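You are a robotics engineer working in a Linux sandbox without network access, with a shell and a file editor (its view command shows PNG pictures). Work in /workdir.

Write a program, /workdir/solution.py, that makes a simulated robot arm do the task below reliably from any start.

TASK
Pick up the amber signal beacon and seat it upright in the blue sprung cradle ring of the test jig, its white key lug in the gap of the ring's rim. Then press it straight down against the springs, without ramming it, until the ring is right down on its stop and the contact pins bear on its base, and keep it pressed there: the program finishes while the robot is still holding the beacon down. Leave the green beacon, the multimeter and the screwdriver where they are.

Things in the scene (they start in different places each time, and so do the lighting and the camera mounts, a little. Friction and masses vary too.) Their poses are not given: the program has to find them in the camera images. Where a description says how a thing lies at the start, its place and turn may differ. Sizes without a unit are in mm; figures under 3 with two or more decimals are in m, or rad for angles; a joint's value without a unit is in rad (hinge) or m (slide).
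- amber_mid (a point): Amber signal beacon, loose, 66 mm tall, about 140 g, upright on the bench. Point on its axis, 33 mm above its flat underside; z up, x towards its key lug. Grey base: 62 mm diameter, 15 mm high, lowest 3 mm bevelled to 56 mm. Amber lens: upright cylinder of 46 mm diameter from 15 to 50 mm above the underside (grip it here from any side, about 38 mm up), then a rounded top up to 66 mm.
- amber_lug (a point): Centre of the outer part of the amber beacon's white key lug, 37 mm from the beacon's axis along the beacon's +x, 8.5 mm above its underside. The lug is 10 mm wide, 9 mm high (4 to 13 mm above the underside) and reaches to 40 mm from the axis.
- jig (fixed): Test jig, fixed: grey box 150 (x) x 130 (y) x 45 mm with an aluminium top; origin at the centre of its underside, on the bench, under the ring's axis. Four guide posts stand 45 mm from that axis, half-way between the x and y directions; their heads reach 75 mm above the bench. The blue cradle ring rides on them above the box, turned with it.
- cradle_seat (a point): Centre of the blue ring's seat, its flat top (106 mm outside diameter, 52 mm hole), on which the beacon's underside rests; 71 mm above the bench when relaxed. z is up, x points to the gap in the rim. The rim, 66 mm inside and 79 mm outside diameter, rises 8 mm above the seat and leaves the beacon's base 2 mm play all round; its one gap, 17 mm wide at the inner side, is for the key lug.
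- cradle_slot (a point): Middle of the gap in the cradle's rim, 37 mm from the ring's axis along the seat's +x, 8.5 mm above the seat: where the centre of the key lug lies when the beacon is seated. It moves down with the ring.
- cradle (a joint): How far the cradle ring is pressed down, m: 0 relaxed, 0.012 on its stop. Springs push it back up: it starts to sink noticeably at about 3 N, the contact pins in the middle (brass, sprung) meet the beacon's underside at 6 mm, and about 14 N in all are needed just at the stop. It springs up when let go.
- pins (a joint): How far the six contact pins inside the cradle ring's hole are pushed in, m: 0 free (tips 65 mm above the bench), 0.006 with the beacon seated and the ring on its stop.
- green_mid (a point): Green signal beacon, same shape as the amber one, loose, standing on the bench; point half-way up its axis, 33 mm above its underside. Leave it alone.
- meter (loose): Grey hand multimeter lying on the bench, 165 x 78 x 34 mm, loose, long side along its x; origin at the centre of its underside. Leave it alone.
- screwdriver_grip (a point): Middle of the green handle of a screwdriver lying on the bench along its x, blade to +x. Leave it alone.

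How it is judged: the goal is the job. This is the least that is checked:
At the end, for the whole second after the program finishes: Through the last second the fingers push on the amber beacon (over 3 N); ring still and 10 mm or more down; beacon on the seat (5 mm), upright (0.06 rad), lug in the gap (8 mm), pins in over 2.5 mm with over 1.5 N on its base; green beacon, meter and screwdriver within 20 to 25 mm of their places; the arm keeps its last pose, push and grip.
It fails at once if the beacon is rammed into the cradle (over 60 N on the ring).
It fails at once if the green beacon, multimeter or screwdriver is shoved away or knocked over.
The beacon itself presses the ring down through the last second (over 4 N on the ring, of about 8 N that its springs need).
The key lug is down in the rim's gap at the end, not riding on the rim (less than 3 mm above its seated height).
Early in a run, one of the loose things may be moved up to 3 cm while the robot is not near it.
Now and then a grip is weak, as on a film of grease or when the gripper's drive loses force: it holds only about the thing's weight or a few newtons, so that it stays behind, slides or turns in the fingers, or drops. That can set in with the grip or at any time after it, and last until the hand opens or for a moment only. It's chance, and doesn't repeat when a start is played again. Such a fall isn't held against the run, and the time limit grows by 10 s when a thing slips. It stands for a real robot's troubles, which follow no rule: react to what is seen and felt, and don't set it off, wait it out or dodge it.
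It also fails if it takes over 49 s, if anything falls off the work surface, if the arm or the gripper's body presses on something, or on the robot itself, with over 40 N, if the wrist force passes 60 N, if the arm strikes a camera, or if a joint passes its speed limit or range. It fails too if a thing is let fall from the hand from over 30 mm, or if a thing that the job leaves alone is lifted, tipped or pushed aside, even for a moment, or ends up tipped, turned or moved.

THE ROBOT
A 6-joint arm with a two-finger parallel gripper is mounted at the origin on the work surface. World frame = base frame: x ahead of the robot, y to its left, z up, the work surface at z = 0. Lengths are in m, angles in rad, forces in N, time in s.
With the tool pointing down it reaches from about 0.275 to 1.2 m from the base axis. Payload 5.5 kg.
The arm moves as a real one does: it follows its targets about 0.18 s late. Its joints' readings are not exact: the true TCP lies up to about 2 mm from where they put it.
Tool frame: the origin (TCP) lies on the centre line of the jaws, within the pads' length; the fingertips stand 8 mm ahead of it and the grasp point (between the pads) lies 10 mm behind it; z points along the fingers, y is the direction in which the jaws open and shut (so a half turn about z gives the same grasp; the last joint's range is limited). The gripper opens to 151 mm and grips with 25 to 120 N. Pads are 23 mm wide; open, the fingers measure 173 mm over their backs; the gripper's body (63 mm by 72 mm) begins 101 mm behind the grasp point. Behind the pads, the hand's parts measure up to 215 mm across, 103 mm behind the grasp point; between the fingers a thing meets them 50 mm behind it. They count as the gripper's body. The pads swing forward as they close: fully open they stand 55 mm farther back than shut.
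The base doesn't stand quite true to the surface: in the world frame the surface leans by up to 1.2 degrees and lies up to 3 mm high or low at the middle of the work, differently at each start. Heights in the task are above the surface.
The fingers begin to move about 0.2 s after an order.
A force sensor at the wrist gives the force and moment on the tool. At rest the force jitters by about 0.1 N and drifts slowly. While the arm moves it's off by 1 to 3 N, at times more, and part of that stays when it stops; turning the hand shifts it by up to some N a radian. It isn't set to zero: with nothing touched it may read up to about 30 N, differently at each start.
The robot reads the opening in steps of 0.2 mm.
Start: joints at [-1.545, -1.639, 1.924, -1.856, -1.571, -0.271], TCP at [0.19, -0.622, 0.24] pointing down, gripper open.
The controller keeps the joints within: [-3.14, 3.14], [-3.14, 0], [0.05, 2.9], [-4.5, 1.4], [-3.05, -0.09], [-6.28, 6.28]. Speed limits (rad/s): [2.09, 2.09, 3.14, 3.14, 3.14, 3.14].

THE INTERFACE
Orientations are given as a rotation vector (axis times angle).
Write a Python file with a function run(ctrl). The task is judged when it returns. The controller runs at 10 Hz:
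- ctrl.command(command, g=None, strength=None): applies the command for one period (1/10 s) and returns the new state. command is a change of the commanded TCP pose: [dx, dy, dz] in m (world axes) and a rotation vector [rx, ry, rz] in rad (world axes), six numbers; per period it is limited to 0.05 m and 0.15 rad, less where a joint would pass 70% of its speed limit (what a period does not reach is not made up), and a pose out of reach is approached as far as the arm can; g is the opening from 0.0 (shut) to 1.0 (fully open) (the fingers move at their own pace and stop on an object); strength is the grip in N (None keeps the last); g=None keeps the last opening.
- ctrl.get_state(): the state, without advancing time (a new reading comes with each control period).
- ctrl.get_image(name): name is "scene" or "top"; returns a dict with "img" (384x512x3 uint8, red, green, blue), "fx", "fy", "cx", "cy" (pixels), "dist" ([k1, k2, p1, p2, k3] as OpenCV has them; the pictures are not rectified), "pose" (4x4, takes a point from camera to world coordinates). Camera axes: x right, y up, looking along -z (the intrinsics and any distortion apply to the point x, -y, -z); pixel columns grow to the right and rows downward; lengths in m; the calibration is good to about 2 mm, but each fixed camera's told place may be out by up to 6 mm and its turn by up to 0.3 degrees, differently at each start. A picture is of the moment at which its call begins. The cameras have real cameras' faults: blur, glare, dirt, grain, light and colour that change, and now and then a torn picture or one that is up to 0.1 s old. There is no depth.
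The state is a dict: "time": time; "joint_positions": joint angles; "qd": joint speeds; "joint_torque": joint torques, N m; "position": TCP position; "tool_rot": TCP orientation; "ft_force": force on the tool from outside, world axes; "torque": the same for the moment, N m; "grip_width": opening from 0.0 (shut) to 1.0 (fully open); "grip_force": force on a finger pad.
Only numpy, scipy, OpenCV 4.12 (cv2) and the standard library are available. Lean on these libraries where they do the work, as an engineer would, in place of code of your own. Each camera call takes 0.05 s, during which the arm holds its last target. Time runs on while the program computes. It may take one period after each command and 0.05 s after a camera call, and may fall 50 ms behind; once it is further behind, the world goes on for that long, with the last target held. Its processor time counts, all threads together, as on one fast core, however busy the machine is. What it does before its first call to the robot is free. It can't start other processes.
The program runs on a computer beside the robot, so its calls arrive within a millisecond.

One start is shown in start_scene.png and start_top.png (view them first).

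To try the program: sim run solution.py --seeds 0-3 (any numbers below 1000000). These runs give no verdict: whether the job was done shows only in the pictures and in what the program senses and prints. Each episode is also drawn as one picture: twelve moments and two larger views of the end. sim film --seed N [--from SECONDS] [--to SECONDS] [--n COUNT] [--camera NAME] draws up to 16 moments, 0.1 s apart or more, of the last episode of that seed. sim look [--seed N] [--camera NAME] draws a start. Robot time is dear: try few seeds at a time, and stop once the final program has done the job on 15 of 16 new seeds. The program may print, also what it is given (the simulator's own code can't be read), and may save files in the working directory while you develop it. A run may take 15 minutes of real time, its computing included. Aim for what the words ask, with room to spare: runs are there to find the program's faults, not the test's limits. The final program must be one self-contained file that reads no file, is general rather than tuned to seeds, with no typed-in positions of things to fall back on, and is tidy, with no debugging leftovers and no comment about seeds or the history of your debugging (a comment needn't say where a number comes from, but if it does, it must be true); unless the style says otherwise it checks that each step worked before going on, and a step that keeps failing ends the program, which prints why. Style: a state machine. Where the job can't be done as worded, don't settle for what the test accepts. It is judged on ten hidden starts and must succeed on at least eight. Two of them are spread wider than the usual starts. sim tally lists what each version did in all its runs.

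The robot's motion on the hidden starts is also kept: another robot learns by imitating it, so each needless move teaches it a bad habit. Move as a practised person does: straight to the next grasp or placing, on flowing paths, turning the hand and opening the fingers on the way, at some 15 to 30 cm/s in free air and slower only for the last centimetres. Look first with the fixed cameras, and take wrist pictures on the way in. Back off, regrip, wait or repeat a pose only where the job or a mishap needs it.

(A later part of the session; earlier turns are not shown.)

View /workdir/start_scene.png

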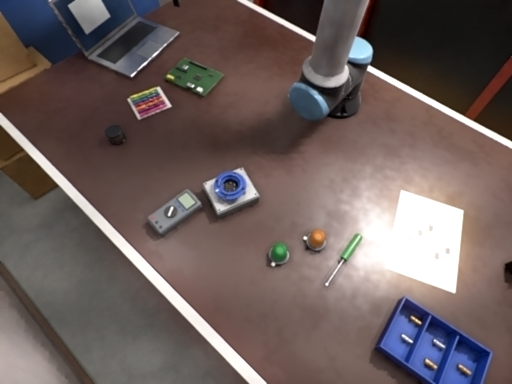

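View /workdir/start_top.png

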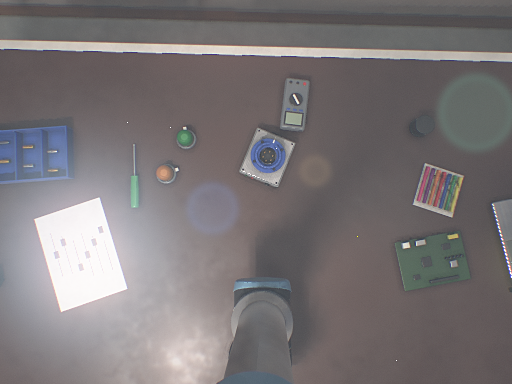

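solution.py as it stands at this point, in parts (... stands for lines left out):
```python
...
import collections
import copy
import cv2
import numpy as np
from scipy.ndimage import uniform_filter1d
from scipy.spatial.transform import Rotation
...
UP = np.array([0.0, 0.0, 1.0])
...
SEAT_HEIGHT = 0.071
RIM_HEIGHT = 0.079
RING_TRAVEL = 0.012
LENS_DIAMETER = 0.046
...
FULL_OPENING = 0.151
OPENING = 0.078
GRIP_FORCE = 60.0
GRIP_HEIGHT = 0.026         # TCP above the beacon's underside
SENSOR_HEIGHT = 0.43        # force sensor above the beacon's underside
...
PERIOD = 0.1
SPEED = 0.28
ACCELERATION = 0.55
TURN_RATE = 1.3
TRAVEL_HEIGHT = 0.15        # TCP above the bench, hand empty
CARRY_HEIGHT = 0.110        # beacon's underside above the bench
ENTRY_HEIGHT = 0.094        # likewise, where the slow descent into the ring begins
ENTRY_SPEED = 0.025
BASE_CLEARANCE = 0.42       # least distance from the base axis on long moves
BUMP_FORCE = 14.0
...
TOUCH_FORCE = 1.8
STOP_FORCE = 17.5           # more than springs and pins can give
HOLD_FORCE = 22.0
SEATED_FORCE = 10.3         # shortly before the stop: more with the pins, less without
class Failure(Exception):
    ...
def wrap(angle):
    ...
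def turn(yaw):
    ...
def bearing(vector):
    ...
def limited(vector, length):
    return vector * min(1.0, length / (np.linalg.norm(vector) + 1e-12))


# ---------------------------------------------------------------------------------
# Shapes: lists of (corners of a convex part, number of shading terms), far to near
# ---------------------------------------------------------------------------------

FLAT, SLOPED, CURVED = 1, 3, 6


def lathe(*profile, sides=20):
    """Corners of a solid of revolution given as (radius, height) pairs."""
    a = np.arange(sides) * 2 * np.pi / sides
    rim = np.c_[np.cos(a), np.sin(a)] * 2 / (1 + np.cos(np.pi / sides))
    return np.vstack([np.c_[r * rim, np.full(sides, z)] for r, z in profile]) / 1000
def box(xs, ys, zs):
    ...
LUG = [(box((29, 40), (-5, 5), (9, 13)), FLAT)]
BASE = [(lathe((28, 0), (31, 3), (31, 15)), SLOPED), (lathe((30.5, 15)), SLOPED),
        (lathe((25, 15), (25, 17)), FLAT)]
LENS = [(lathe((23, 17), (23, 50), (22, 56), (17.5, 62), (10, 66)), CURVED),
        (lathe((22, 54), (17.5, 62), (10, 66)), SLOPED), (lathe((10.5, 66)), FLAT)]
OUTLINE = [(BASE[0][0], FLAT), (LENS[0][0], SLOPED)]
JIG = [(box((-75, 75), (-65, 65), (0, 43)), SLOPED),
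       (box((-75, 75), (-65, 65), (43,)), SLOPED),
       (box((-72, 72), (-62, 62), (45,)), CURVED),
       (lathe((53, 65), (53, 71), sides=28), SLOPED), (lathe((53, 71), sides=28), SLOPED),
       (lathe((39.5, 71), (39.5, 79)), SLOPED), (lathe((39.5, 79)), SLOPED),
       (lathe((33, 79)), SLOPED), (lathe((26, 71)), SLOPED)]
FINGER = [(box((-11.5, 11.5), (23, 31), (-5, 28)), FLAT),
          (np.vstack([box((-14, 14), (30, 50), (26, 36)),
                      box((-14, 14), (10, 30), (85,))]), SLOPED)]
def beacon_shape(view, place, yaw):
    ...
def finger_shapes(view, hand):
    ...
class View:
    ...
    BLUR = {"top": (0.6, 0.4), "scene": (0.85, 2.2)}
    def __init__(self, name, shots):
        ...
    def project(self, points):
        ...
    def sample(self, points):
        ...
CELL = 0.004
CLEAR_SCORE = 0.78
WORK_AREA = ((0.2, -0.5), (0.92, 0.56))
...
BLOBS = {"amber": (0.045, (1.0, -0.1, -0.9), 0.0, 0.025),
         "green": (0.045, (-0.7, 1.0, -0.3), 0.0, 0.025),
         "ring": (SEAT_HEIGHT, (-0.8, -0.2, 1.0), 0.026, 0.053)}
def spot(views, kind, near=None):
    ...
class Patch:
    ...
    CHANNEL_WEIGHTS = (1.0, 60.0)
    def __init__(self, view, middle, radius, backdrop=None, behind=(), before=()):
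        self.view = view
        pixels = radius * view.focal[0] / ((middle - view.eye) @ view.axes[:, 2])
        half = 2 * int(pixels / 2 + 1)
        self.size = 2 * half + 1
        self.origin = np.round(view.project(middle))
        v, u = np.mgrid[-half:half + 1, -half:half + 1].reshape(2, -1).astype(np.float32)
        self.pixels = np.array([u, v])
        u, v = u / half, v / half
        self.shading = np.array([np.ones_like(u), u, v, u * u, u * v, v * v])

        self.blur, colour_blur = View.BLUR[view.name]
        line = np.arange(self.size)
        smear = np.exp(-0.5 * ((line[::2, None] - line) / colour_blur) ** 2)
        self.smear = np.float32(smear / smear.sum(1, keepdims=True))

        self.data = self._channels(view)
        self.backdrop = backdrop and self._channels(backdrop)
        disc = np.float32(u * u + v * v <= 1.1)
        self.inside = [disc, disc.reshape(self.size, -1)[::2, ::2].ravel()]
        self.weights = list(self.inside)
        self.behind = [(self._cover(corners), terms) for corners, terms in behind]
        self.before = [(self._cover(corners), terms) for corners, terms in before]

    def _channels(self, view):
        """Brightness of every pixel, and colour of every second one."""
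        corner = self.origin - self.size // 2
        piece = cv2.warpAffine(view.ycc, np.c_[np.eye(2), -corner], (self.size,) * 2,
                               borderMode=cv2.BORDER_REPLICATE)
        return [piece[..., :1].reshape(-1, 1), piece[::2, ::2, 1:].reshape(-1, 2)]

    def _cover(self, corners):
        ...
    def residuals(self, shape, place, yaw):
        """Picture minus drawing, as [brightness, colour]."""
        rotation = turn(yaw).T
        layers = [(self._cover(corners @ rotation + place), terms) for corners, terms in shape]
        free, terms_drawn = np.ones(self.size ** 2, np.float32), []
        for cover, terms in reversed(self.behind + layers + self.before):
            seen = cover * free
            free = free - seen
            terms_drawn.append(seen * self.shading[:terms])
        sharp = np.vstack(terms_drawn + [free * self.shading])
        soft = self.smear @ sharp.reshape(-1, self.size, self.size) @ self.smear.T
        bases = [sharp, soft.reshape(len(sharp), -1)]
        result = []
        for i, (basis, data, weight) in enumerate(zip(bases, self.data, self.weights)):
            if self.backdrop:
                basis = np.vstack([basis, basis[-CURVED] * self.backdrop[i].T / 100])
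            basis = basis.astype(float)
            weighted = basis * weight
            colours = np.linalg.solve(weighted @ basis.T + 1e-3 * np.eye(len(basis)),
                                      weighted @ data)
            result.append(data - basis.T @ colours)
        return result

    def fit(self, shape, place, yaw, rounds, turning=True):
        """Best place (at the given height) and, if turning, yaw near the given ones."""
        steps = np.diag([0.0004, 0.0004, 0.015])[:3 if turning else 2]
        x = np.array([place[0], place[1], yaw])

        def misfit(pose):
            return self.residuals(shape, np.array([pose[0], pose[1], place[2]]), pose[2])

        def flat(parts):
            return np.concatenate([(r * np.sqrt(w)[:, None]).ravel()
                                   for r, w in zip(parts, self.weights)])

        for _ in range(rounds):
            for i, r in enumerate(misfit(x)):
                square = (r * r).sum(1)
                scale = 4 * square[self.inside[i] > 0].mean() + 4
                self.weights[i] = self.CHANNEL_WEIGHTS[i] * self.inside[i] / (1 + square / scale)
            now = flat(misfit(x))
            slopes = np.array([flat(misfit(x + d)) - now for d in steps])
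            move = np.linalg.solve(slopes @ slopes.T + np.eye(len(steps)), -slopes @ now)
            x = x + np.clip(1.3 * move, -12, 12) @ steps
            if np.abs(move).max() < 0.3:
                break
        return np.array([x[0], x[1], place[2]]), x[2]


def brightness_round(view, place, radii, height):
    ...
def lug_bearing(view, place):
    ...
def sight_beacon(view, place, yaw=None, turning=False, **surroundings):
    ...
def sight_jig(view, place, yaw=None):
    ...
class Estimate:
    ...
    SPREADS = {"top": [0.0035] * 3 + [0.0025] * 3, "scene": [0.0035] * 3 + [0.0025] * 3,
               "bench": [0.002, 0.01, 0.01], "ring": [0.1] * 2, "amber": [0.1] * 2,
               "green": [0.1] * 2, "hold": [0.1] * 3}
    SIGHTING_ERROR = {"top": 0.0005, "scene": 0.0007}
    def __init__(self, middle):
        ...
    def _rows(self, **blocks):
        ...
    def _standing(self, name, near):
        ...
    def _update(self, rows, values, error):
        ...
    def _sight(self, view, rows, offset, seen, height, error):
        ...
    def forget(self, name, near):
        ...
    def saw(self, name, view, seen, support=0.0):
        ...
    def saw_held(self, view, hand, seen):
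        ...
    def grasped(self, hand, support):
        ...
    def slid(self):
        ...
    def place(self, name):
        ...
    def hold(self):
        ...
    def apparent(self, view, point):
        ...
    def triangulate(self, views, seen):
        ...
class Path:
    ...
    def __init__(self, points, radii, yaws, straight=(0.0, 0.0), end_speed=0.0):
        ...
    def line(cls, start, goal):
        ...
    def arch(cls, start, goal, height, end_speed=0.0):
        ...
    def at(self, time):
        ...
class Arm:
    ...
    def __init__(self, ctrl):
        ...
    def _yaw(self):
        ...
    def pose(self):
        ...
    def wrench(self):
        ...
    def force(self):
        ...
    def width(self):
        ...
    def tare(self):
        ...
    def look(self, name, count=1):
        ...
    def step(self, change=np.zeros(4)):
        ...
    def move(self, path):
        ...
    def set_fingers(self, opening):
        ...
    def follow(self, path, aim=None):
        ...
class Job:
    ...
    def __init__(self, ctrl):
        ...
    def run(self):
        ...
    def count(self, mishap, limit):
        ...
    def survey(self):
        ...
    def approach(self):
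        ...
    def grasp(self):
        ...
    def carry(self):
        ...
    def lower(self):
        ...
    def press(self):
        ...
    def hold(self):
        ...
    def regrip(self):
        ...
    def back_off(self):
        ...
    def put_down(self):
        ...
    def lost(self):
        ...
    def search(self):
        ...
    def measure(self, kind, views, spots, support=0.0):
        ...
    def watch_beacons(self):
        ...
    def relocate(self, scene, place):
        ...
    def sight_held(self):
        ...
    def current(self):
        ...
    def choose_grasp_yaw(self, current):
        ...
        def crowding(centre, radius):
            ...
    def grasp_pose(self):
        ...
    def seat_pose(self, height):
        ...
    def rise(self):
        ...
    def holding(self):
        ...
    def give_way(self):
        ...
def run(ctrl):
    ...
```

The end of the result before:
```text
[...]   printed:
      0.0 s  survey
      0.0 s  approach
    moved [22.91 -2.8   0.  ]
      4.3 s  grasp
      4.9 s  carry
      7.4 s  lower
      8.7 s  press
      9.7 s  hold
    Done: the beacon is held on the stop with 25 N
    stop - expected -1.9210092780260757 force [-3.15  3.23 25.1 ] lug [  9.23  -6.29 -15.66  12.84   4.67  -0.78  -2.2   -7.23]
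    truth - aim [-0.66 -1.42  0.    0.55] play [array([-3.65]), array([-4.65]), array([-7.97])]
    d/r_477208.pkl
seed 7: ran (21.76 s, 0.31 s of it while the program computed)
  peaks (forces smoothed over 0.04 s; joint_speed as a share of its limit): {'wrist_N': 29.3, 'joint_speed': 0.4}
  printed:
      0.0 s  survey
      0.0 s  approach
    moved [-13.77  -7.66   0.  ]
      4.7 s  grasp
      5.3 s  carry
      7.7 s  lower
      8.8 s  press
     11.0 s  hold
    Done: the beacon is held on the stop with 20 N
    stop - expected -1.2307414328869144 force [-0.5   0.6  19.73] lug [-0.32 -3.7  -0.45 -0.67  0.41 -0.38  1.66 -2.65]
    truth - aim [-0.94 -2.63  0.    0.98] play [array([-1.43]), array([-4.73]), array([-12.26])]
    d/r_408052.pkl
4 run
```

```bash
cd /workdir; cat > rp.py <<'E'
import solution as S
from solution import *
import pickle,sys,glob,io,contextlib
from multiprocessing import Pool
np.set_printoptions(precision=1,suppress=True,linewidth=220)
class FakeArm:
    def look(s,n,c=1): return View(n,[s.q[n].pop(0) for _ in range(c)])
def load(f):
    out,ev=pickle.load(open(f,'rb'))
    for e in ev:
        if e[0]=='img': e[2]['img']=cv2.imdecode(e[2]['img'],1)
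    return out,ev
def replay(f,show=False):
    out,ev=load(f);ev=ev[:out['n']]
    job=Job.__new__(Job)
    class C:
        def get_state(s): return ev[0][3]
    Job.__init__(job,C());yaw0=job.arm.target.copy()
    arm=job.arm=FakeArm();arm.q={n:[e[2] for e in ev[:6] if e[1]==n] for n in('top','scene')};arm.target=yaw0
    job.survey();job.grasp_yaw=0;grasped=False;pics=[];tops=0
    for i,e in enumerate(ev[6:],6):
        st=e[3];y=bearing(Rotation.from_rotvec(st['tool_rot']).apply([1,0,0]))
        if e[0]=='cmd':
            arm.target=arm.target+np.array(e[1])[[0,1,2,5]]
            if not grasped and st['grip_force']>20:
                grasped=True;job.estimate.grasped(arm.target,0);job.lug_in_hand=job.lug_yaw-arm.target[3];zg=arm.target.copy()
            if grasped and st['ft_force'][2]-ev[i-3][3]['ft_force'][2]>4 and len(job.sightings)>3:break
        arm.pose=np.r_[st['position'],arm.target[3]+wrap(y-arm.target[3])]
        if e[0]=='img' and e[1]=='scene':
            arm.q={'scene':[e[2]],'top':[x[2] for x in ev[i:] if x[0]=='img' and x[1]=='top'][:1]}
            if not grasped:
                with contextlib.redirect_stdout(io.StringIO()):
                    try: job.watch_beacons()
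                    except IndexError: pass
            else: job.sight_held()
    aim=job.seat_pose(SEAT_HEIGHT);ring=job.estimate.place('ring');b=bearing(job.views['scene'].eye-ring)
    tr=out['probe']['centre'].copy();tr[2]=out['end'][2]+.012
    err=np.r_[turn(-b)@(aim-tr)[:3]*1e3,np.degrees(aim[3]-tr[3])]
    offs=np.array([np.r_[turn(-b)@(o[:3]-job.sightings[-1][2][:3])*1e3,np.degrees(wrap(o[3]-job.lug_in_hand))] for _,_,o in job.sightings])
    if show:
        for v,h,o in job.sightings:
            p=h[:3]+o[:3];bh,bf=finger_shapes(v,np.r_[job.estimate.apparent(v,h[:3]),h[3]])
            P=Patch(v,p+.027*UP,.056,backdrop=job.views['scene'],behind=bh,before=bf)
            r=P.residuals(beacon_shape(v,p,h[3]+o[3]),p,h[3]+o[3]);n=P.size
            a=P.data[0].reshape(n,n);pics.append(np.hstack([cv2.resize(np.clip(x,0,255).astype(np.uint8),(148,148),interpolation=cv2.INTER_NEAREST) for x in(a,a-r[0].reshape(n,n))]))
    return err,offs,pics,np.degrees([wrap(2*(aim[3]-b))/2,wrap(aim[3]-zg[3]),wrap(job.gap_yaw-b)])
FILES=['d/r_%s.pkl'%x for x in '422605 438204 433030 477208 408052'.split()]
def go(f): return replay(f,True)
if __name__=='__main__':
    with Pool(4) as p: R=p.map(go,FILES)
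    for f,(e,o,_,a) in zip(FILES,R): print(f,e,a,'\n',o.T[[0,1,3]])
    cv2.imwrite('f.png',np.vstack([np.hstack(r[2][-6:]) for r in R]))
E
OMP_NUM_THREADS=1 python3 rp.py
```

View /workdir/f.png

```text
d/r_422605.pkl [ 2.4 -1.7 -1.2  1.6] [ -2.1 -64.1 -46.4] 
 [[ 9.9 -1.5 -5.5 -4.7 -3.3 -2.7 -1.9  0. ]
 [-0.9  0.1 -1.  -1.3 -0.9 -0.9 -0.8  0. ]
 [ 2.9 -1.6  0.7  1.5  1.1  0.8 -0.5 -2.8]]
d/r_438204.pkl [ 1.9  2.6 -2.7 -1.4] [   0.  -164.1  -77.9] 
 [[ 3.8  5.4 -5.2 -7.1 -5.4 -5.5 -1.6  0. ]
 [-0.1  1.5 -0.3 -0.9 -2.1 -1.2 -1.2  0. ]
 [14.   7.8  2.7  8.6 -4.3 -2.4 -8.2  9. ]]
d/r_433030.pkl [-0.3  0.9 -3.4 -7.4] [  -1.8 -108.2  -72.9] 
 [[ 10.9   0.4  -3.2  -4.7  -3.6  -3.3  -2.1   0. ]
 [  4.9   4.6   2.1   1.4   0.1  -0.4  -0.2   0. ]
 [-12.4  -4.2  -7.2  -3.8  -5.9  -5.2  -7.8 -12.3]]
d/r_477208.pkl [ 2.8  0.2  1.7 -0.6] [  -0.7 -117.1  -54.5] 
 [[  9.4  -0.1  -3.7  -2.3  -2.5  -2.4  -1.8   0. ]
 [  2.2  -0.    0.1   0.8   0.2  -0.1  -0.3   0. ]
 [  9.7  -5.3 -13.6  10.4   5.3   0.3  -1.9  -6.7]]
d/r_408052.pkl [ 3.4  1.2  1.1 -1. ] [  1.9  48.1 -60.5] 
 [[10.4 -1.6 -7.6 -6.3 -3.3 -3.3 -3.8  0. ]
 [-0.2  0.3 -0.6 -0.9 -0.8 -0.8 -1.5  0. ]
 [ 0.4 -3.7  0.4 -0.6  0.5  0.   2.  -2.8]]
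```

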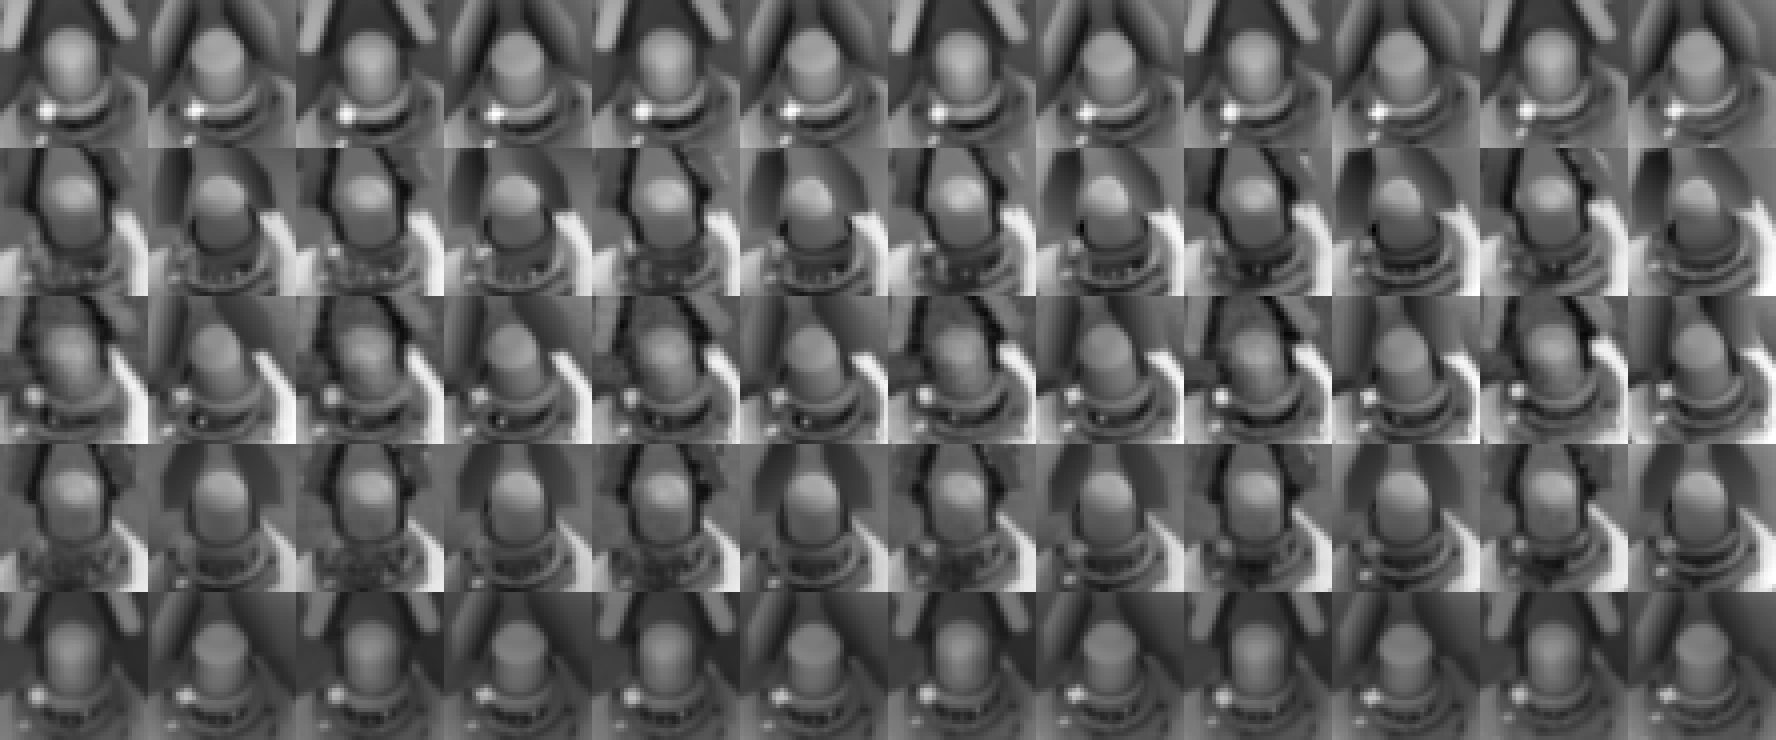

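```bash
cd /workdir; cat > t9.py <<'E'
from rp import *
from scipy.interpolate import CubicSpline
for f in FILES+['d/r_443014.pkl']:
    out,ev=load(f);ev=ev[:out['n']]
    C=[e[3] for e in ev if e[0]=='cmd'];T=np.array([s['time'] for s in C]);P=CubicSpline(T,[s['position'] for s in C])
    bd=View('scene',[e[2] for e in ev[3:6]]);g=[s['time'] for s in C if s['grip_force']>20][0]
    rows=[];last=None
    for e in ev:
        if e[0]=='cmd':last=e[3]
        elif last and last['time']>g and e[1]=='scene':
            v=View('scene',[e[2]]);p0=last['position']-[0,0,.027]
            (p,sc),=spot([v],'amber',p0)
            S.Patch.CHANNEL_WEIGHTS=(1e-3,60)
            p,_=Patch(v,p+.027*UP,.056,backdrop=bd).fit(OUTLINE,p,0,8,False)
            rows.append((last['time'],e[3]['time'],v.project(p),v))
    res=[]
    for lag in np.arange(0,.16,.005):
        d=np.array([px-v.project(P(t-lag)-[0,0,.027]) for t,_,px,v in rows]);res.append((np.abs(d-np.median(d,0)).mean(),lag,d))
    e,lag,d=min(res,key=lambda r:r[0]);print(f,'lag %.3f %.2f (%.2f)'%(lag,e,res[0][0]),[round(b-a,3) for a,b,_,_ in rows]);print((d-np.median(d,0)).T*3)
E
OMP_NUM_THREADS=1 python3 t9.py
```

```text
d/r_422605.pkl lag 0.005 0.06 (0.07) [0.05, 0.05, 0.05, 0.1, 0.05, 0.05, 0.05, 0.05]
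[[ 0.3  0.1 -0.2 -0.4 -0.1 -0.   0.   0.1]
 [ 0.3 -0.2 -0.2 -0.1  0.1  0.2  0.3 -0.3]]
d/r_438204.pkl lag 0.020 0.17 (0.24) [0.05, 0.05, 0.05, 0.1, 0.05, 0.05, 0.05, 0.05]
[[ 1.7  1.  -0.  -1.4 -0.  -0.1  0.   0.7]
 [ 0.  -0.8 -0.  -0.2  1.2 -0.   0.7  0.6]]
d/r_433030.pkl lag 0.010 0.19 (0.24) [0.05, 0.05, 0.05, 0.1, 0.05, 0.05, 0.05, 0.05]
[[ 0.3 -0.1 -0.  -3.1  0.3 -0.1  0.   0.2]
 [ 1.8 -0.2 -0.3 -0.3  0.7  0.6  0.2 -0.9]]
d/r_477208.pkl lag 0.010 0.10 (0.13) [0.05, 0.05, 0.05, 0.1, 0.05, 0.05, 0.05, 0.05]
[[ 0.4  0.3 -0.1 -0.8  0.2 -0.5 -0.3  0.1]
 [-0.  -0.7  0.2 -0.1  0.   0.7  0.3 -0.2]]
d/r_408052.pkl lag 0.010 0.15 (0.17) [0.05, 0.05, 0.05, 0.1, 0.05, 0.05, 0.05, 0.05]
[[ 0.8  0.6 -0.2 -1.   0.2  0.  -0.  -0.3]
 [ 0.1 -1.4  0.3 -0.2  0.9  0.7 -0.1 -0.3]]
d/r_443014.pkl lag 0.025 0.33 (0.41) [0.05, 0.05, 0.05, 0.05, 0.1, 0.05, 0.05, 0.05, 0.05]
[[ 3.  -2.  -0.8 -0.3 -1.   0.6  0.1  0.   0. ]
 [ 6.9 -1.3 -0.8  0.2  0.3  0.1 -0.1 -0.1  0. ]]
```

```bash
cd /workdir; python3 - <<'E'
s=open('rp.py').read()
s=s.replace("        arm.pose=np.r_[st['position'],arm.target[3]+wrap(y-arm.target[3])]\n","            arm.pose=np.r_[st['position'],arm.target[3]+wrap(y-arm.target[3])]\n")
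s=s.replace("            else: job.sight_held()","            elif ev[i-1][0]=='cmd': job.sight_held()")
open('rp.py','w').write(s)
E
cat > t10.py <<'E'
from rp import *
def sb(mode):
    def sight_beacon(view, place, yaw=None, turning=False, **su):
        patch = Patch(view, place + 0.027 * UP, 0.056, **su)
        if view.name=='scene':
            patch.CHANNEL_WEIGHTS=(mode[1],60)
            if mode[2]==0: patch.behind=patch.before=[]
            place,_=patch.fit(mode[0],place,0,6,False); return place,yaw
        place, _ = patch.fit(OUTLINE, place, 0.0, 3, turning=False)
        if yaw is None: yaw, turning = lug_bearing(view, place), True
        return patch.fit(beacon_shape(view, place, yaw), place, yaw, 4, turning)
    return sight_beacon
L=LENS[0][0]
M={'orig':None,'outl chroma':(OUTLINE,1e-3,1),'outl chroma nofing':(OUTLINE,1e-3,0),'outl mix':(OUTLINE,1,1),'lens flat':([(L,FLAT)],1e-3,0),'base+flat':([OUTLINE[0],(L,FLAT)],1e-3,1),'curved':([OUTLINE[0],(L,CURVED)],1e-3,1),'full.1':(BASE+LENS,.1,1)}
o=S.sight_beacon
def go(a):
    S.sight_beacon=sb(M[a[0]]) if M[a[0]] else o
    return replay(a[1])
with Pool(4) as p:
    for m in M:
        R=p.map(go,[(m,f) for f in FILES]);E=np.array([r[0] for r in R])
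        print('%-20s'%m,*E.T[:3],'rep',np.mean([r[1][-5:,:2].std(0) for r in R],0).round(2))
E
OMP_NUM_THREADS=1 python3 t10.py
```

```text
orig                 [ 1.8 -0.7 -3.2  1.5  2.7] [-1.5  1.5  0.3  0.3  1.4] [-0.9 -2.3 -2.9  1.9  1.2] rep [1.1 0.4]
outl chroma          [ 3.4 -0.3 -1.3  1.   1.9] [-0.   4.7  1.5  2.9  1. ] [ 0.3 -3.3 -1.9  0.2  1.2] rep [0.5 0.5]
outl chroma nofing   [4.9 2.9 0.4 4.5 3.1] [-0.7  2.8  2.1  1.5  0.8] [-0.1 -3.9 -2.2 -0.3 -0.1] rep [0.6 0.2]
outl mix             [ 2.2  0.  -1.4  1.4  2.2] [-0.7  2.8  1.6  1.6  1.6] [ 0.6 -2.3 -2.   0.5  2.1] rep [0.5 0.3]
lens flat            [-1.6 -3.9 -3.2  1.4  1. ] [-1.8  1.  -0.1 -0.4  1.4] [ -7.  -11.3  -6.5  -4.3  -2.9] rep [0.6 0.1]
base+flat            [ 0.4 -1.1 -1.1  3.3  1.9] [-1.8  2.3 -1.2  0.   1.7] [-4.5 -9.5 -5.9 -4.  -2.6] rep [0.4 0.2]
curved               [ 1.1 -1.5 -1.7  0.3  1.4] [-0.3  4.2  1.8  2.6  0.9] [-1.5 -2.9 -2.9  1.   0.1] rep [0.5 0.5]
full.1               [-1.9 -4.7 -4.7  0.5  1.3] [-1.5  1.6  2.9  0.9  1.6] [-1.3 -3.2 -1.9  1.9  0.1] rep [1.8 1.3]
```

```bash
cd /workdir; python3 - <<'E'
s=open('solution.py').read()
a=s.index("        free, terms_drawn = np.ones");b=s.index("    def fit(self")
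s=s[:a]+'''        free, bright, tinted = np.ones(self.size ** 2, np.float32), [], []
        for cover, terms in reversed(self.behind + layers + self.before):
            seen = cover * free
            free = free - seen
            bright.append(seen * self.shading[:terms])
            tinted.append(seen * self.tinting[MODE[0]])
        bright.append(free * self.shading)
        tinted = np.vstack(tinted + [free * self.tinting[1], free * self.shading[:SLOPED]])
        tinted = self.smear @ tinted.reshape(-1, self.size, self.size) @ self.smear.T
        bases = [np.vstack(bright), tinted.reshape(len(tinted), -1)]
        if self.backdrop:
            bases[0] = np.vstack([bases[0], free * self.backdrop[0].T / 100])
            bases[1] = np.vstack([bases[1], bases[1][-SLOPED] * self.backdrop[1].T / 100])
        result = []
        for basis, data, weight in zip(bases, self.data, self.weights):
            basis = basis.astype(float)
            weighted = basis * weight
            colours = np.linalg.solve(weighted @ basis.T + 1e-3 * np.eye(len(basis)),
                                      weighted @ data)
            result.append(data - basis.T @ colours)
        return result

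'''+s[b:]
s=s.replace("        self.backdrop = backdrop and","        self.tinting = np.array([np.ones_like(u), self.data[0][:, 0] / 100])\n        self.backdrop = backdrop and")
s=s.replace("piece[::2, ::2, 1:].reshape(-1, 2)]","piece[::2, ::2, 1:].reshape(-1, 2) - 0.5]")
s=s.replace("FLAT, SLOPED, CURVED = 1, 3, 6","FLAT, SLOPED, CURVED = 1, 3, 6\nMODE=[slice(0,2)]")
open('solution.py','w').write(s)
s=open('rp.py').read()
s=s.replace("    if show:","""    v=job.views['scene'];rs=sight_jig(v,job.estimate.apparent(v,ring),job.gap_yaw)[0]+.071*UP
    bs=tr[:3]+np.median([o[:3] for _,_,o in job.sightings[-5:]],0)
    err=np.r_[err,(turn(-b)@(rs-bs))[1]*1e3]
    if show:""")
open('rp.py','w').write(s)
s=open('t10.py').read()
s=s[:s.index("M={")]+'''M={'orig':None,'outl chroma':(OUTLINE,1e-3,1),'outl chroma nofing':(OUTLINE,1e-3,0),'outl mix':(OUTLINE,1,1),'lens':([(L,FLAT)],1e-3,1),'curved mix':([OUTLINE[0],(L,CURVED)],.3,1),'full.1':(BASE+LENS,.1,1)}
o=S.sight_beacon
def go(a):
    S.sight_beacon=sb(M[a[0]]) if M[a[0]] else o; S.MODE[0]=a[2]
    return replay(a[1])
with Pool(4) as p:
  for md in(slice(0,2),slice(1,2)):
    for m in M:
        R=p.map(go,[(m,f,md) for f in FILES]);E=np.array([r[0] for r in R])
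        print('%-20s'%m,*E.T[[0,1,2,4]],'rep',np.mean([r[1][-5:,:2].std(0) for r in R],0).round(2))
'''
open('t10.py','w').write(s)
E
OMP_NUM_THREADS=1 python3 t10.py
```

```text
orig                 [-0.7 -0.6 -1.9  0.1  0.7] [-0.4  2.1  0.4  1.5  1.7] [-2.2 -2.6 -2.9  0.8 -0.6] [-0.1  1.6 -0.4  1.9  1.5] rep [0.8 0.4]
outl chroma          [-0.5  0.9 -1.5  2.   1.9] [-0.5  3.1  0.1  2.6  0.4] [-3.5 -5.4 -4.5 -1.3 -1.5] [-0.3  2.7 -0.8  3.1  0.3] rep [0.6 0.7]
outl chroma nofing   [0.9 1.9 1.5 4.7 4. ] [-0.7  1.3  0.1 -0.1  1.8] [-4.1 -5.6 -5.  -1.5 -2.6] [-0.3  0.7 -0.7  0.3  1.7] rep [0.7 0.4]
outl mix             [-0.5  0.8 -1.8  2.   0.7] [-0.2  2.5  0.9  2.1  2. ] [-1.7 -3.1 -3.6 -0.5 -1.1] [-0.   2.   0.2  2.6  1.9] rep [0.7 0.5]
lens                 [-5.2 -3.4 -2.1 -0.1  0.4] [-0.9  0.6 -2.5  0.2  1.3] [-7.6 -6.8 -4.4 -0.9 -2.7] [-0.5 -0.1 -3.5  0.8  1.2] rep [0.9 0.3]
curved mix           [-0.5 -0.  -1.8  1.8  0.2] [-0.2  2.6  0.2  2.9  1.2] [-3.3 -4.8 -4.7 -1.2 -3.2] [-0.1  2.1 -0.7  3.5  1. ] rep [0.6 0.6]
full.1               [-1.9 -1.1  0.2  1.   0.5] [-0.7  4.   2.8  6.   2.3] [-1.  -3.  -1.8 -0.3  0.9] [-0.6  3.6  2.2  6.7  2.2] rep [0.9 1.2]
orig                 [-0.2  0.4 -0.9  1.9  1.1] [-0.2  1.3  0.4 -0.3  1.7] [-1.9 -2.9 -3.2  0.8 -0.5] [-0.   0.7 -0.2 -0.1  1.6] rep [0.6 0.2]
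outl chroma          [-0.  -1.6 -0.4  1.8  0.7] [-0.1  2.2  0.5  1.8  1. ] [-2.8 -4.1 -4.  -1.1 -2.3] [ 0.4  1.7 -0.1  2.1  0.9] rep [0.7 0.3]
outl chroma nofing   [2.3 3.8 3.8 3.3 2.9] [-0.7  1.6  0.7  0.6  1.6] [-3.6 -5.1 -4.7 -1.3 -4.1] [0.1 1.2 0.2 0.9 1.5] rep [2.6 0.2]
outl mix             [-0.3 -0.5 -1.4  1.8  0.8] [-0.   1.7  0.5  1.   1.7] [-0.5 -2.9 -3.2 -0.5 -0.1] [ 0.4  1.1 -0.2  1.3  1.7] rep [0.8 0.3]
lens                 [-4.  -5.  -3.2 -1.3 -0.5] [-0.8  0.4 -1.3 -0.  -0. ] [-5.3 -6.2 -3.7 -1.  -1.7] [-0.7 -0.4 -2.1  0.3 -0.2] rep [0.9 0.3]
curved mix           [-0.5 -1.8 -0.8  1.4  0.6] [0.1 1.8 0.3 1.7 1.1] [-2.5 -3.8 -4.2 -1.  -2.1] [ 0.5  1.2 -0.4  2.   1.1] rep [0.7 0.3]
full.1               [ 0.1 -0.2 -0.   2.9  0.8] [-0.2  1.7  0.3  1.5  1.4] [-3.5 -3.4 -3.2  0.  -0.9] [ 0.3  1.1 -0.3  1.8  1.3] rep [1.  0.5]
```

```bash
cd /workdir; cat > tr2.py <<'E'
import pickle,sys,numpy as np
np.set_printoptions(precision=1,suppress=True,linewidth=200)
out,ev=pickle.load(open(sys.argv[1],'rb'));a,b=map(float,sys.argv[2:4])
C=[e for e in ev if e[0]=='cmd'];W=np.array([np.r_[e[3]['ft_force'],e[3]['torque']] for e in C]);T=np.array([e[3]['time'] for e in C])
w0=np.median(W[T<a][-4:],0);c=out['probe']['centre'][:3].copy();c[2]=out['end'][2]+.012
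for e,w,t in zip(C,W-w0,T):
    if a<=t<=b: print('%.2f'%t,np.array(e[1])[:3]*1e3,(e[3]['position']-c)*1e3,w[:3],'cop',np.array([-w[4]-.42*w[0],w[3]-.42*w[1]])/max(w[2],1)*1e3,'M/Fz',np.array([-w[4],w[3]])/max(w[2],1)*1e3)
E
python3 tr2.py d/r_408052.pkl 8.65 11.2; echo; python3 tr2.py d/r_433030.pkl 8.15 13; echo; python3 tr2.py d/r_477208.pkl 8.55 10.4
```

```text
8.66 [ 0.  -0.  -2.5] [0.8 2.8 6.3] [ 0.2  0.  -0.1] cop [-90.9   4.3] M/Fz [-9.8  5.8]
8.76 [ 0.  -0.  -2.5] [0.9 2.5 4. ] [-1.7 -1.8  3.5] cop [22.7 72.8] M/Fz [-174.6 -141.9]
8.86 [-0.  -0.  -2.2] [1.  2.4 1.6] [-1.9 -2.   4.2] cop [14.2 36.8] M/Fz [-170.3 -158.8]
8.96 [-0.  -0.  -2.2] [ 0.9  2.2 -0.8] [-2.9 -3.   3.2] cop [  7.1 -10.4] M/Fz [-362.6 -402.8]
9.06 [-0.1 -0.1 -1.1] [ 0.8  2.2 -3. ] [-3.2 -2.6  4. ] cop [37.1 -4.3] M/Fz [-298.3 -275.6]
9.16 [-0.1 -0.1 -0.6] [ 0.8  2.2 -4.6] [-3.1 -2.1  4.7] cop [24.4  4.9] M/Fz [-251.2 -185.5]
9.26 [-0.1 -0.  -0.4] [ 0.8  2.2 -5.6] [-3.1 -1.9  5.1] cop [45.2 21.9] M/Fz [-209.  -131.2]
9.36 [-0.1 -0.  -0.4] [ 0.8  2.1 -6.2] [-3.5 -1.1  6.8] cop [47.5 14.6] M/Fz [-172.2  -52.6]
9.46 [-0.1 -0.  -0.4] [ 0.7  2.1 -6.7] [-3.3 -0.7  7.4] cop [41.7 18.9] M/Fz [-147.9  -20.5]
9.56 [-0.1 -0.  -0.4] [ 0.7  2.  -7.1] [-3.1 -0.   8.2] cop [36.9  2.6] M/Fz [-121.1    1.3]
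9.66 [-0.1 -0.  -0.4] [ 0.7  2.  -7.5] [-2.8  0.3  8.8] cop [37.1 -3.8] M/Fz [-98.2  12.8]
9.76 [-0.1  0.  -0.4] [ 0.7  2.  -7.8] [-2.9  0.3  9.1] cop [45.1  8.5] M/Fz [-86.4  23.5]
9.86 [-0.1  0.  -0.4] [ 0.6  2.  -8.2] [-2.4  0.9  9.8] cop [31.4 -8.6] M/Fz [-71.7  29.8]
9.96 [-0.1  0.  -0.4] [ 0.6  2.  -8.6] [-2.1  0.6 10.5] cop [26.7 12.9] M/Fz [-59.1  37.1]
10.06 [-0.   0.  -0.4] [ 0.6  1.9 -8.9] [-2.1  1.3 10.7] cop [27.4 -9.6] M/Fz [-53.1  42.5]
10.16 [-0.   0.  -0.4] [ 0.6  1.9 -9.3] [-2.1  1.2 11. ] cop [32.3 -0.7] M/Fz [-48.   47.1]
10.26 [-0.   0.  -0.4] [ 0.6  2.  -9.6] [-2.1  1.4 11.2] cop [35.7 -2.9] M/Fz [-43.6  50.3]
10.36 [-0.   0.  -0.4] [  0.6   1.9 -10. ] [-2.   1.4 12. ] cop [31.7 -1.1] M/Fz [-37.9  48.7]
10.46 [-0.   0.  -0.4] [  0.6   1.9 -10.4] [-1.9  1.3 12.4] cop [28.6  5.2] M/Fz [-34.6  50.6]
10.56 [-0.   0.  -0.4] [  0.5   2.  -10.7] [-1.9  1.8 13.2] cop [28.1 -5.6] M/Fz [-31.3  50.3]
10.66 [-0.   0.  -0.4] [  0.5   1.9 -11.1] [-1.7  1.6 13.5] cop [24.4  0.7] M/Fz [-29.3  50.1]
10.76 [-0.   0.  -0.4] [  0.6   1.9 -11.4] [-1.9  1.4 14. ] cop [29.8  6.9] M/Fz [-26.9  50.1]
10.86 [-0.   0.  -0.4] [  0.6   2.  -11.8] [-2.8  1.8 16.7] cop [28.6  2.9] M/Fz [-40.4  47.5]
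10.96 [-0.1  0.  -0.4] [  0.6   1.8 -12. ] [-5.8  3.9 24. ] cop [25.9 -2.6] M/Fz [-76.3  66.1]
11.06 [-0.1  0.   0. ] [  0.7   1.6 -12.1] [-6.7  4.4 27.9] cop [25.  -3.2] M/Fz [-75.6  63.3]
11.16 [-0.1  0.   0.1] [  0.7   1.6 -12.1] [-6.8  4.6 29.4] cop [20.9 -0.9] M/Fz [-76.6  65.4]

8.16 [-0.  -0.1 -2.5] [-2.  -1.4  4.3] [0.7 0.7 0.3] cop [ 52.2 -69.7] M/Fz [338.6 207.3]
8.26 [-0.  -0.  -2.5] [-1.9 -1.6  1.8] [-0.5  1.8  3.7] cop [ 27.7 -85.1] M/Fz [-27.1 121.2]
8.36 [-0.   0.  -2.2] [-1.8 -1.6 -0.7] [-0.9  1.7  5. ] cop [ 16.  -37.3] M/Fz [-56.1 102.3]
8.46 [-0.   0.  -2.2] [-1.8 -1.7 -3. ] [-1.4  2.   5.6] cop [ 27.9 -42.9] M/Fz [-77.8 110.4]
8.56 [-0.   0.  -1.1] [-1.7 -1.7 -5.1] [-1.4  2.5  6.7] cop [ 18.9 -58.7] M/Fz [-70.8  98.1]
8.66 [-0.   0.  -0.5] [-1.7 -1.7 -6.6] [-2.6  2.3  8.9] cop [ 39.2 -23.5] M/Fz [-85.9  87.6]
8.76 [-0.1  0.  -0.4] [-1.7 -1.7 -7.5] [-2.6  2.1 10.4] cop [17.9 -6.7] M/Fz [-86.   77.7]
8.86 [-0.1  0.  -0.4] [-1.7 -1.7 -8.1] [-3.3  2.3 10.9] cop [ 36.8 -10.2] M/Fz [-88.8  78.6]
8.96 [-0.1  0.  -0.4] [-1.7 -1.7 -8.6] [-3.6  2.5 12.7] cop [ 33.3 -12.6] M/Fz [-85.2  70.8]
9.06 [-0.1  0.  -0.4] [-1.6 -1.7 -8.7] [-4.9  3.2 16.7] cop [ 30.3 -13.2] M/Fz [-94.   66.3]
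9.16 [-0.1  0.1 -0.4] [-1.6 -1.8 -9. ] [-6.7  4.2 20.8] cop [ 32.6 -18. ] M/Fz [-102.1   66.8]
9.26 [-0.2  0.1  0. ] [-1.5 -1.9 -9.1] [-6.   3.4 22.6] cop [ 27.5 -10.4] M/Fz [-83.6  52.7]
9.36 [-0.1  0.1  0. ] [-1.5 -1.9 -9.1] [-5.6  3.5 23. ] cop [ 25.6 -15. ] M/Fz [-75.7  48.8]
9.46 [-0.1  0.1  0. ] [-1.5 -1.9 -9.1] [-4.9  3.1 22.5] cop [ 29.  -17.3] M/Fz [-61.9  40.7]
9.56 [0.  0.  2.8] [-1.6 -1.8 -9. ] [-1.6  1.2 17.1] cop [ 27.5 -10.3] M/Fz [-11.8  20.2]
9.66 [0.  0.  6.9] [-1.8 -1.7 -7.7] [ 2.4 -1.   9.9] cop [27.9 -5.8] M/Fz [128.3 -49.8]
9.76 [0.  0.  5.6] [-2.  -1.6 -3.8] [ 2.5 -0.9  5.8] cop [ 25.4 -20.3] M/Fz [205.3 -88. ]
9.86 [0.  0.  2.7] [-2.1 -1.5  1.1] [ 2.3 -0.5  3.8] cop [ 24.9 -25.6] M/Fz [275.8 -85.8]
9.96 [0. 0. 0.] [-2.4 -1.2  4.6] [ 1.4  0.9 -0.6] cop [ 89.8 -97.6] M/Fz [696.4 290.9]
10.06 [-0.5 -0.2  0. ] [-2.8 -1.1  6.2] [ 0.1 -0.3 -0.1] cop [-50.6 132.4] M/Fz [ 3.2 20.7]
10.16 [0. 0. 0.] [-3.1 -1.1  6.8] [-0.2  0.1 -0.1] cop [ 60.3 -49.6] M/Fz [-10.8   2.7]
10.26 [ 0.   0.  -2.5] [-3.3 -1.2  6.9] [-0.2 -0.2 -0.2] cop [74.7 81.3] M/Fz [-8.3  9.8]
10.36 [ 0.   0.  -2.5] [-3.2 -1.2  5.8] [1.1 0.9 2.5] cop [  2.4 -36.4] M/Fz [183.1 108. ]
10.46 [ 0.   0.  -2.2] [-3.  -1.3  4. ] [1.3 1.6 3.2] cop [ 22.8 -60. ] M/Fz [187.6 145.7]
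10.56 [ 0.   0.  -2.2] [-2.9 -1.3  1.9] [1.9 1.4 4.3] cop [ -3.5 -12. ] M/Fz [184.6 122.3]
10.66 [ 0.   0.  -2.2] [-2.8 -1.3 -0.1] [2.3 1.7 4.9] cop [-13.6 -11.9] M/Fz [179.4 129.6]
10.76 [ 0.1  0.  -1.1] [-2.6 -1.3 -2.2] [5.3 2.6 4.5] cop [-34.2 -14.5] M/Fz [458.7 222.9]
10.86 [ 0.1  0.1 -0.6] [-2.4 -1.2 -3.8] [4.6 2.8 4.5] cop [ -8.8 -30.7] M/Fz [419.8 226.9]
10.96 [ 0.1  0.1 -0.4] [-2.4 -1.1 -4.8] [3.8 2.5 5.5] cop [ -5.5 -11.1] M/Fz [283.3 179.1]
11.06 [ 0.1  0.1 -0.4] [-2.3 -1.1 -5.5] [3.1 1.9 5.6] cop [-18.2  19.7] M/Fz [217.6 164.3]
11.16 [ 0.1  0.  -0.4] [-2.3 -1.1 -6. ] [2.2 2.1 6.4] cop [-21.6  -3.5] M/Fz [122.  137.1]
11.26 [ 0.1  0.  -0.4] [-2.3 -1.1 -6.4] [1.3 1.9 7. ] cop [-10.8   1.4] M/Fz [ 69.2 116.5]
11.36 [ 0.   0.  -0.4] [-2.3 -1.1 -6.8] [0.8 1.8 7.4] cop [-15.5   1.3] M/Fz [ 30.3 104.5]
11.46 [ 0.   0.  -0.4] [-2.2 -1.  -7.2] [0.2 1.7 8. ] cop [-7.   6.2] M/Fz [ 1.2 93.5]
11.56 [ 0.   0.  -0.4] [-2.2 -1.  -7.6] [-0.1  1.6  8.6] cop [-10.8   6.2] M/Fz [-17.2  85.2]
11.66 [ 0.   0.  -0.4] [-2.2 -1.  -7.9] [-0.5  1.5  9.4] cop [-6.5 10.6] M/Fz [-30.   77.5]
11.76 [-0.   0.  -0.4] [-2.1 -1.  -8.3] [-1.   1.5  9.6] cop [1.5 6.6] M/Fz [-43.5  73.6]
11.86 [-0.   0.  -0.4] [-2.2 -1.  -8.7] [-1.4  1.3 10.1] cop [ 5.1 14.9] M/Fz [-52.5  70.3]
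11.96 [-0.   0.  -0.4] [-2.2 -1.  -9.1] [-1.3  1.6 10.5] cop [-4.4  6. ] M/Fz [-57.1  69.6]
12.06 [-0.   0.  -0.4] [-2.2 -1.  -9.5] [-1.3  1.7 11.2] cop [-8.5  2.1] M/Fz [-59.1  65.9]
12.16 [-0.   0.  -0.4] [-2.2 -1.  -9.8] [-1.5  1.4 11.8] cop [-6.9 14.1] M/Fz [-61.1  62.7]
12.26 [-0.   0.  -0.4] [ -2.1  -0.9 -10.2] [-1.6  1.6 12.3] cop [-5.3  7. ] M/Fz [-61.6  60.5]
12.36 [-0.   0.  -0.4] [ -2.2  -0.9 -10.6] [-1.9  1.5 12.5] cop [-3.7 10.9] M/Fz [-66.7  60.7]
12.46 [-0.   0.  -0.4] [ -2.2  -0.9 -10.9] [-1.8  1.6 13.1] cop [-10.2   7.2] M/Fz [-66.7  57.6]
12.56 [-0.   0.  -0.4] [ -2.2  -0.9 -11.3] [-2.1  1.6 13.4] cop [-3.2  7.7] M/Fz [-67.6  57.2]
12.66 [-0.   0.  -0.4] [ -2.2  -0.9 -11.7] [-2.1  1.4 14.4] cop [-5.6 14.3] M/Fz [-65.4  53.7]
12.76 [-0.   0.  -0.4] [ -2.2  -0.9 -11.9] [-3.8  2.4 19.8] cop [-14.6  11.4] M/Fz [-94.9  62. ]
12.86 [-0.  0. -0.] [ -2.1  -1.  -12. ] [-6.3  3.3 24.9] cop [-8.  13.5] M/Fz [-114.6   69.7]
12.96 [-0.1  0.   0. ] [ -2.1  -1.  -12. ] [-6.7  3.7 26.7] cop [-13.3  13.2] M/Fz [-118.3   71.2]

8.62 [-0.   0.  -2.5] [0.7 1.5 1.8] [ 0.1 -0.1  0. ] cop [-43.5  36.1] M/Fz [2.1 1. ]
8.72 [-0.   0.  -2.5] [ 0.7  1.4 -0.6] [-0.5  0.4  3.7] cop [-23.2  13.1] M/Fz [-79.1  63.2]
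8.82 [-0.   0.  -2.2] [ 0.8  1.3 -3. ] [-1.   0.5  4.6] cop [ 1.8 20.2] M/Fz [-90.8  64.7]
8.92 [-0.   0.  -2.2] [ 0.8  1.3 -5.3] [-0.9  0.5  5.5] cop [-24.6  15.5] M/Fz [-89.5  56.6]
9.02 [-0.   0.  -1.2] [ 0.9  1.2 -7.3] [-0.9  1.6  8.9] cop [-40.6 -19.7] M/Fz [-82.7  58.2]
9.12 [-0.   0.  -0.6] [ 0.9  1.1 -8.8] [-1.5  1.6 10.2] cop [-29.3  -0.4] M/Fz [-90.6  64.2]
9.22 [-0.   0.  -0.4] [ 1.   1.1 -9.8] [-1.7  1.3 11.6] cop [-26.1  14.6] M/Fz [-88.9  61.3]
9.32 [-0.   0.  -0.4] [  1.    1.1 -10.4] [-2.1  1.4 12.6] cop [-19.5  15.8] M/Fz [-88.3  61.8]
9.42 [-0.   0.  -0.4] [  1.    1.  -10.9] [-1.7  1.3 12.9] cop [-29.   17.6] M/Fz [-85.7  59.2]
9.52 [-0.   0.  -0.4] [  1.    1.  -11.3] [-1.8  1.1 13.7] cop [-21.8  20.6] M/Fz [-78.1  53.5]
9.62 [-0.   0.  -0.4] [  1.    1.  -11.6] [-1.6  1.5 15.2] cop [-26.7  11.6] M/Fz [-70.6  52.4]
9.72 [-0.   0.  -0.4] [  1.1   0.9 -11.8] [-2.6  2.6 20. ] cop [-23.8   9.9] M/Fz [-78.2  63.4]
9.82 [-0.  0. -0.] [  1.3   0.7 -11.9] [-3.6  3.5 24.3] cop [-18.5   7.1] M/Fz [-80.7  68.1]
9.92 [-0.  0.  0.] [  1.4   0.7 -12. ] [-3.2  3.5 25.5] cop [-17.7   6.2] M/Fz [-70.9  63.2]
10.02 [-0.  0.  0.] [  1.4   0.7 -12. ] [-3.1  3.6 25.7] cop [-22.9   5.6] M/Fz [-73.   64.7]
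10.12 [-0.  0.  0.] [  1.4   0.7 -12. ] [-3.1  3.2 25.1] cop [-17.    5.1] M/Fz [-68.6  59.3]
10.22 [ 0.1 -0.1  2.7] [  1.3   0.8 -11.9] [-0.7  0.7 18.2] cop [-25.    6.4] M/Fz [-40.9  21.8]
10.32 [ 0.1 -0.1  2.7] [  1.2   0.8 -10.8] [ 0.8 -1.5 12.7] cop [-12.1  13.9] M/Fz [ 15.8 -36. ]
```

```bash
cd /workdir; python3 - <<'E'
s=open('solution.py').read()
s=s.replace("\nMODE=[slice(0,2)]","").replace("seen * self.tinting[MODE[0]]","seen * self.light").replace("free * self.tinting[1]","free * self.light").replace("self.tinting = np.array([np.ones_like(u), self.data[0][:, 0] / 100])","self.light = self.data[0][:, 0] / 100")
open('solution.py','w').write(s)
s=open('rp.py').read()
s=s.replace("    if show:","    if show=='job': return job,err\n    if show:")
open('rp.py','w').write(s)
E
cat > t11.py <<'E'
from rp import *
rows=[]
for f in FILES:
    job,err=replay(f,'job');r=[];g=np.linspace(-.06,.06,200)
    off=np.median([o[:3] for _,_,o in job.sightings[-5:]],0)
    for v,h,o in job.sightings[-6:]:
        G=np.dstack(np.meshgrid(-g,-g,[.013],indexing='ij'))@turn(h[3]+job.lug_in_hand).T+h[:3]+off
        im=v.sample(G);r.append(im)
    r.append(np.median(r,0));r=[np.clip(x*1.4,0,255).astype(np.uint8).copy() for x in r]
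    for x in r:
        a=np.radians(err[3]);cv2.circle(x,(int(100-60*np.sin(a)),int(100-60*np.cos(a))),14,(255,0,0));cv2.circle(x,(100,100),52,(0,255,0))
    rows.append(np.hstack(r));print(err)
cv2.imwrite('f.png',np.vstack(rows)[...,::-1])
E
OMP_NUM_THREADS=1 python3 t11.py
```

View /workdir/f.png

```text
[-0.2 -0.2 -1.9  2.3 -0. ]
[ 0.4  1.3 -2.9 -1.1  0.7]
[-0.9  0.4 -3.2 -6.9 -0.2]
[ 1.9 -0.3  0.8  0.3 -0.1]
[ 1.1  1.7 -0.5 -1.6  1.6]
```

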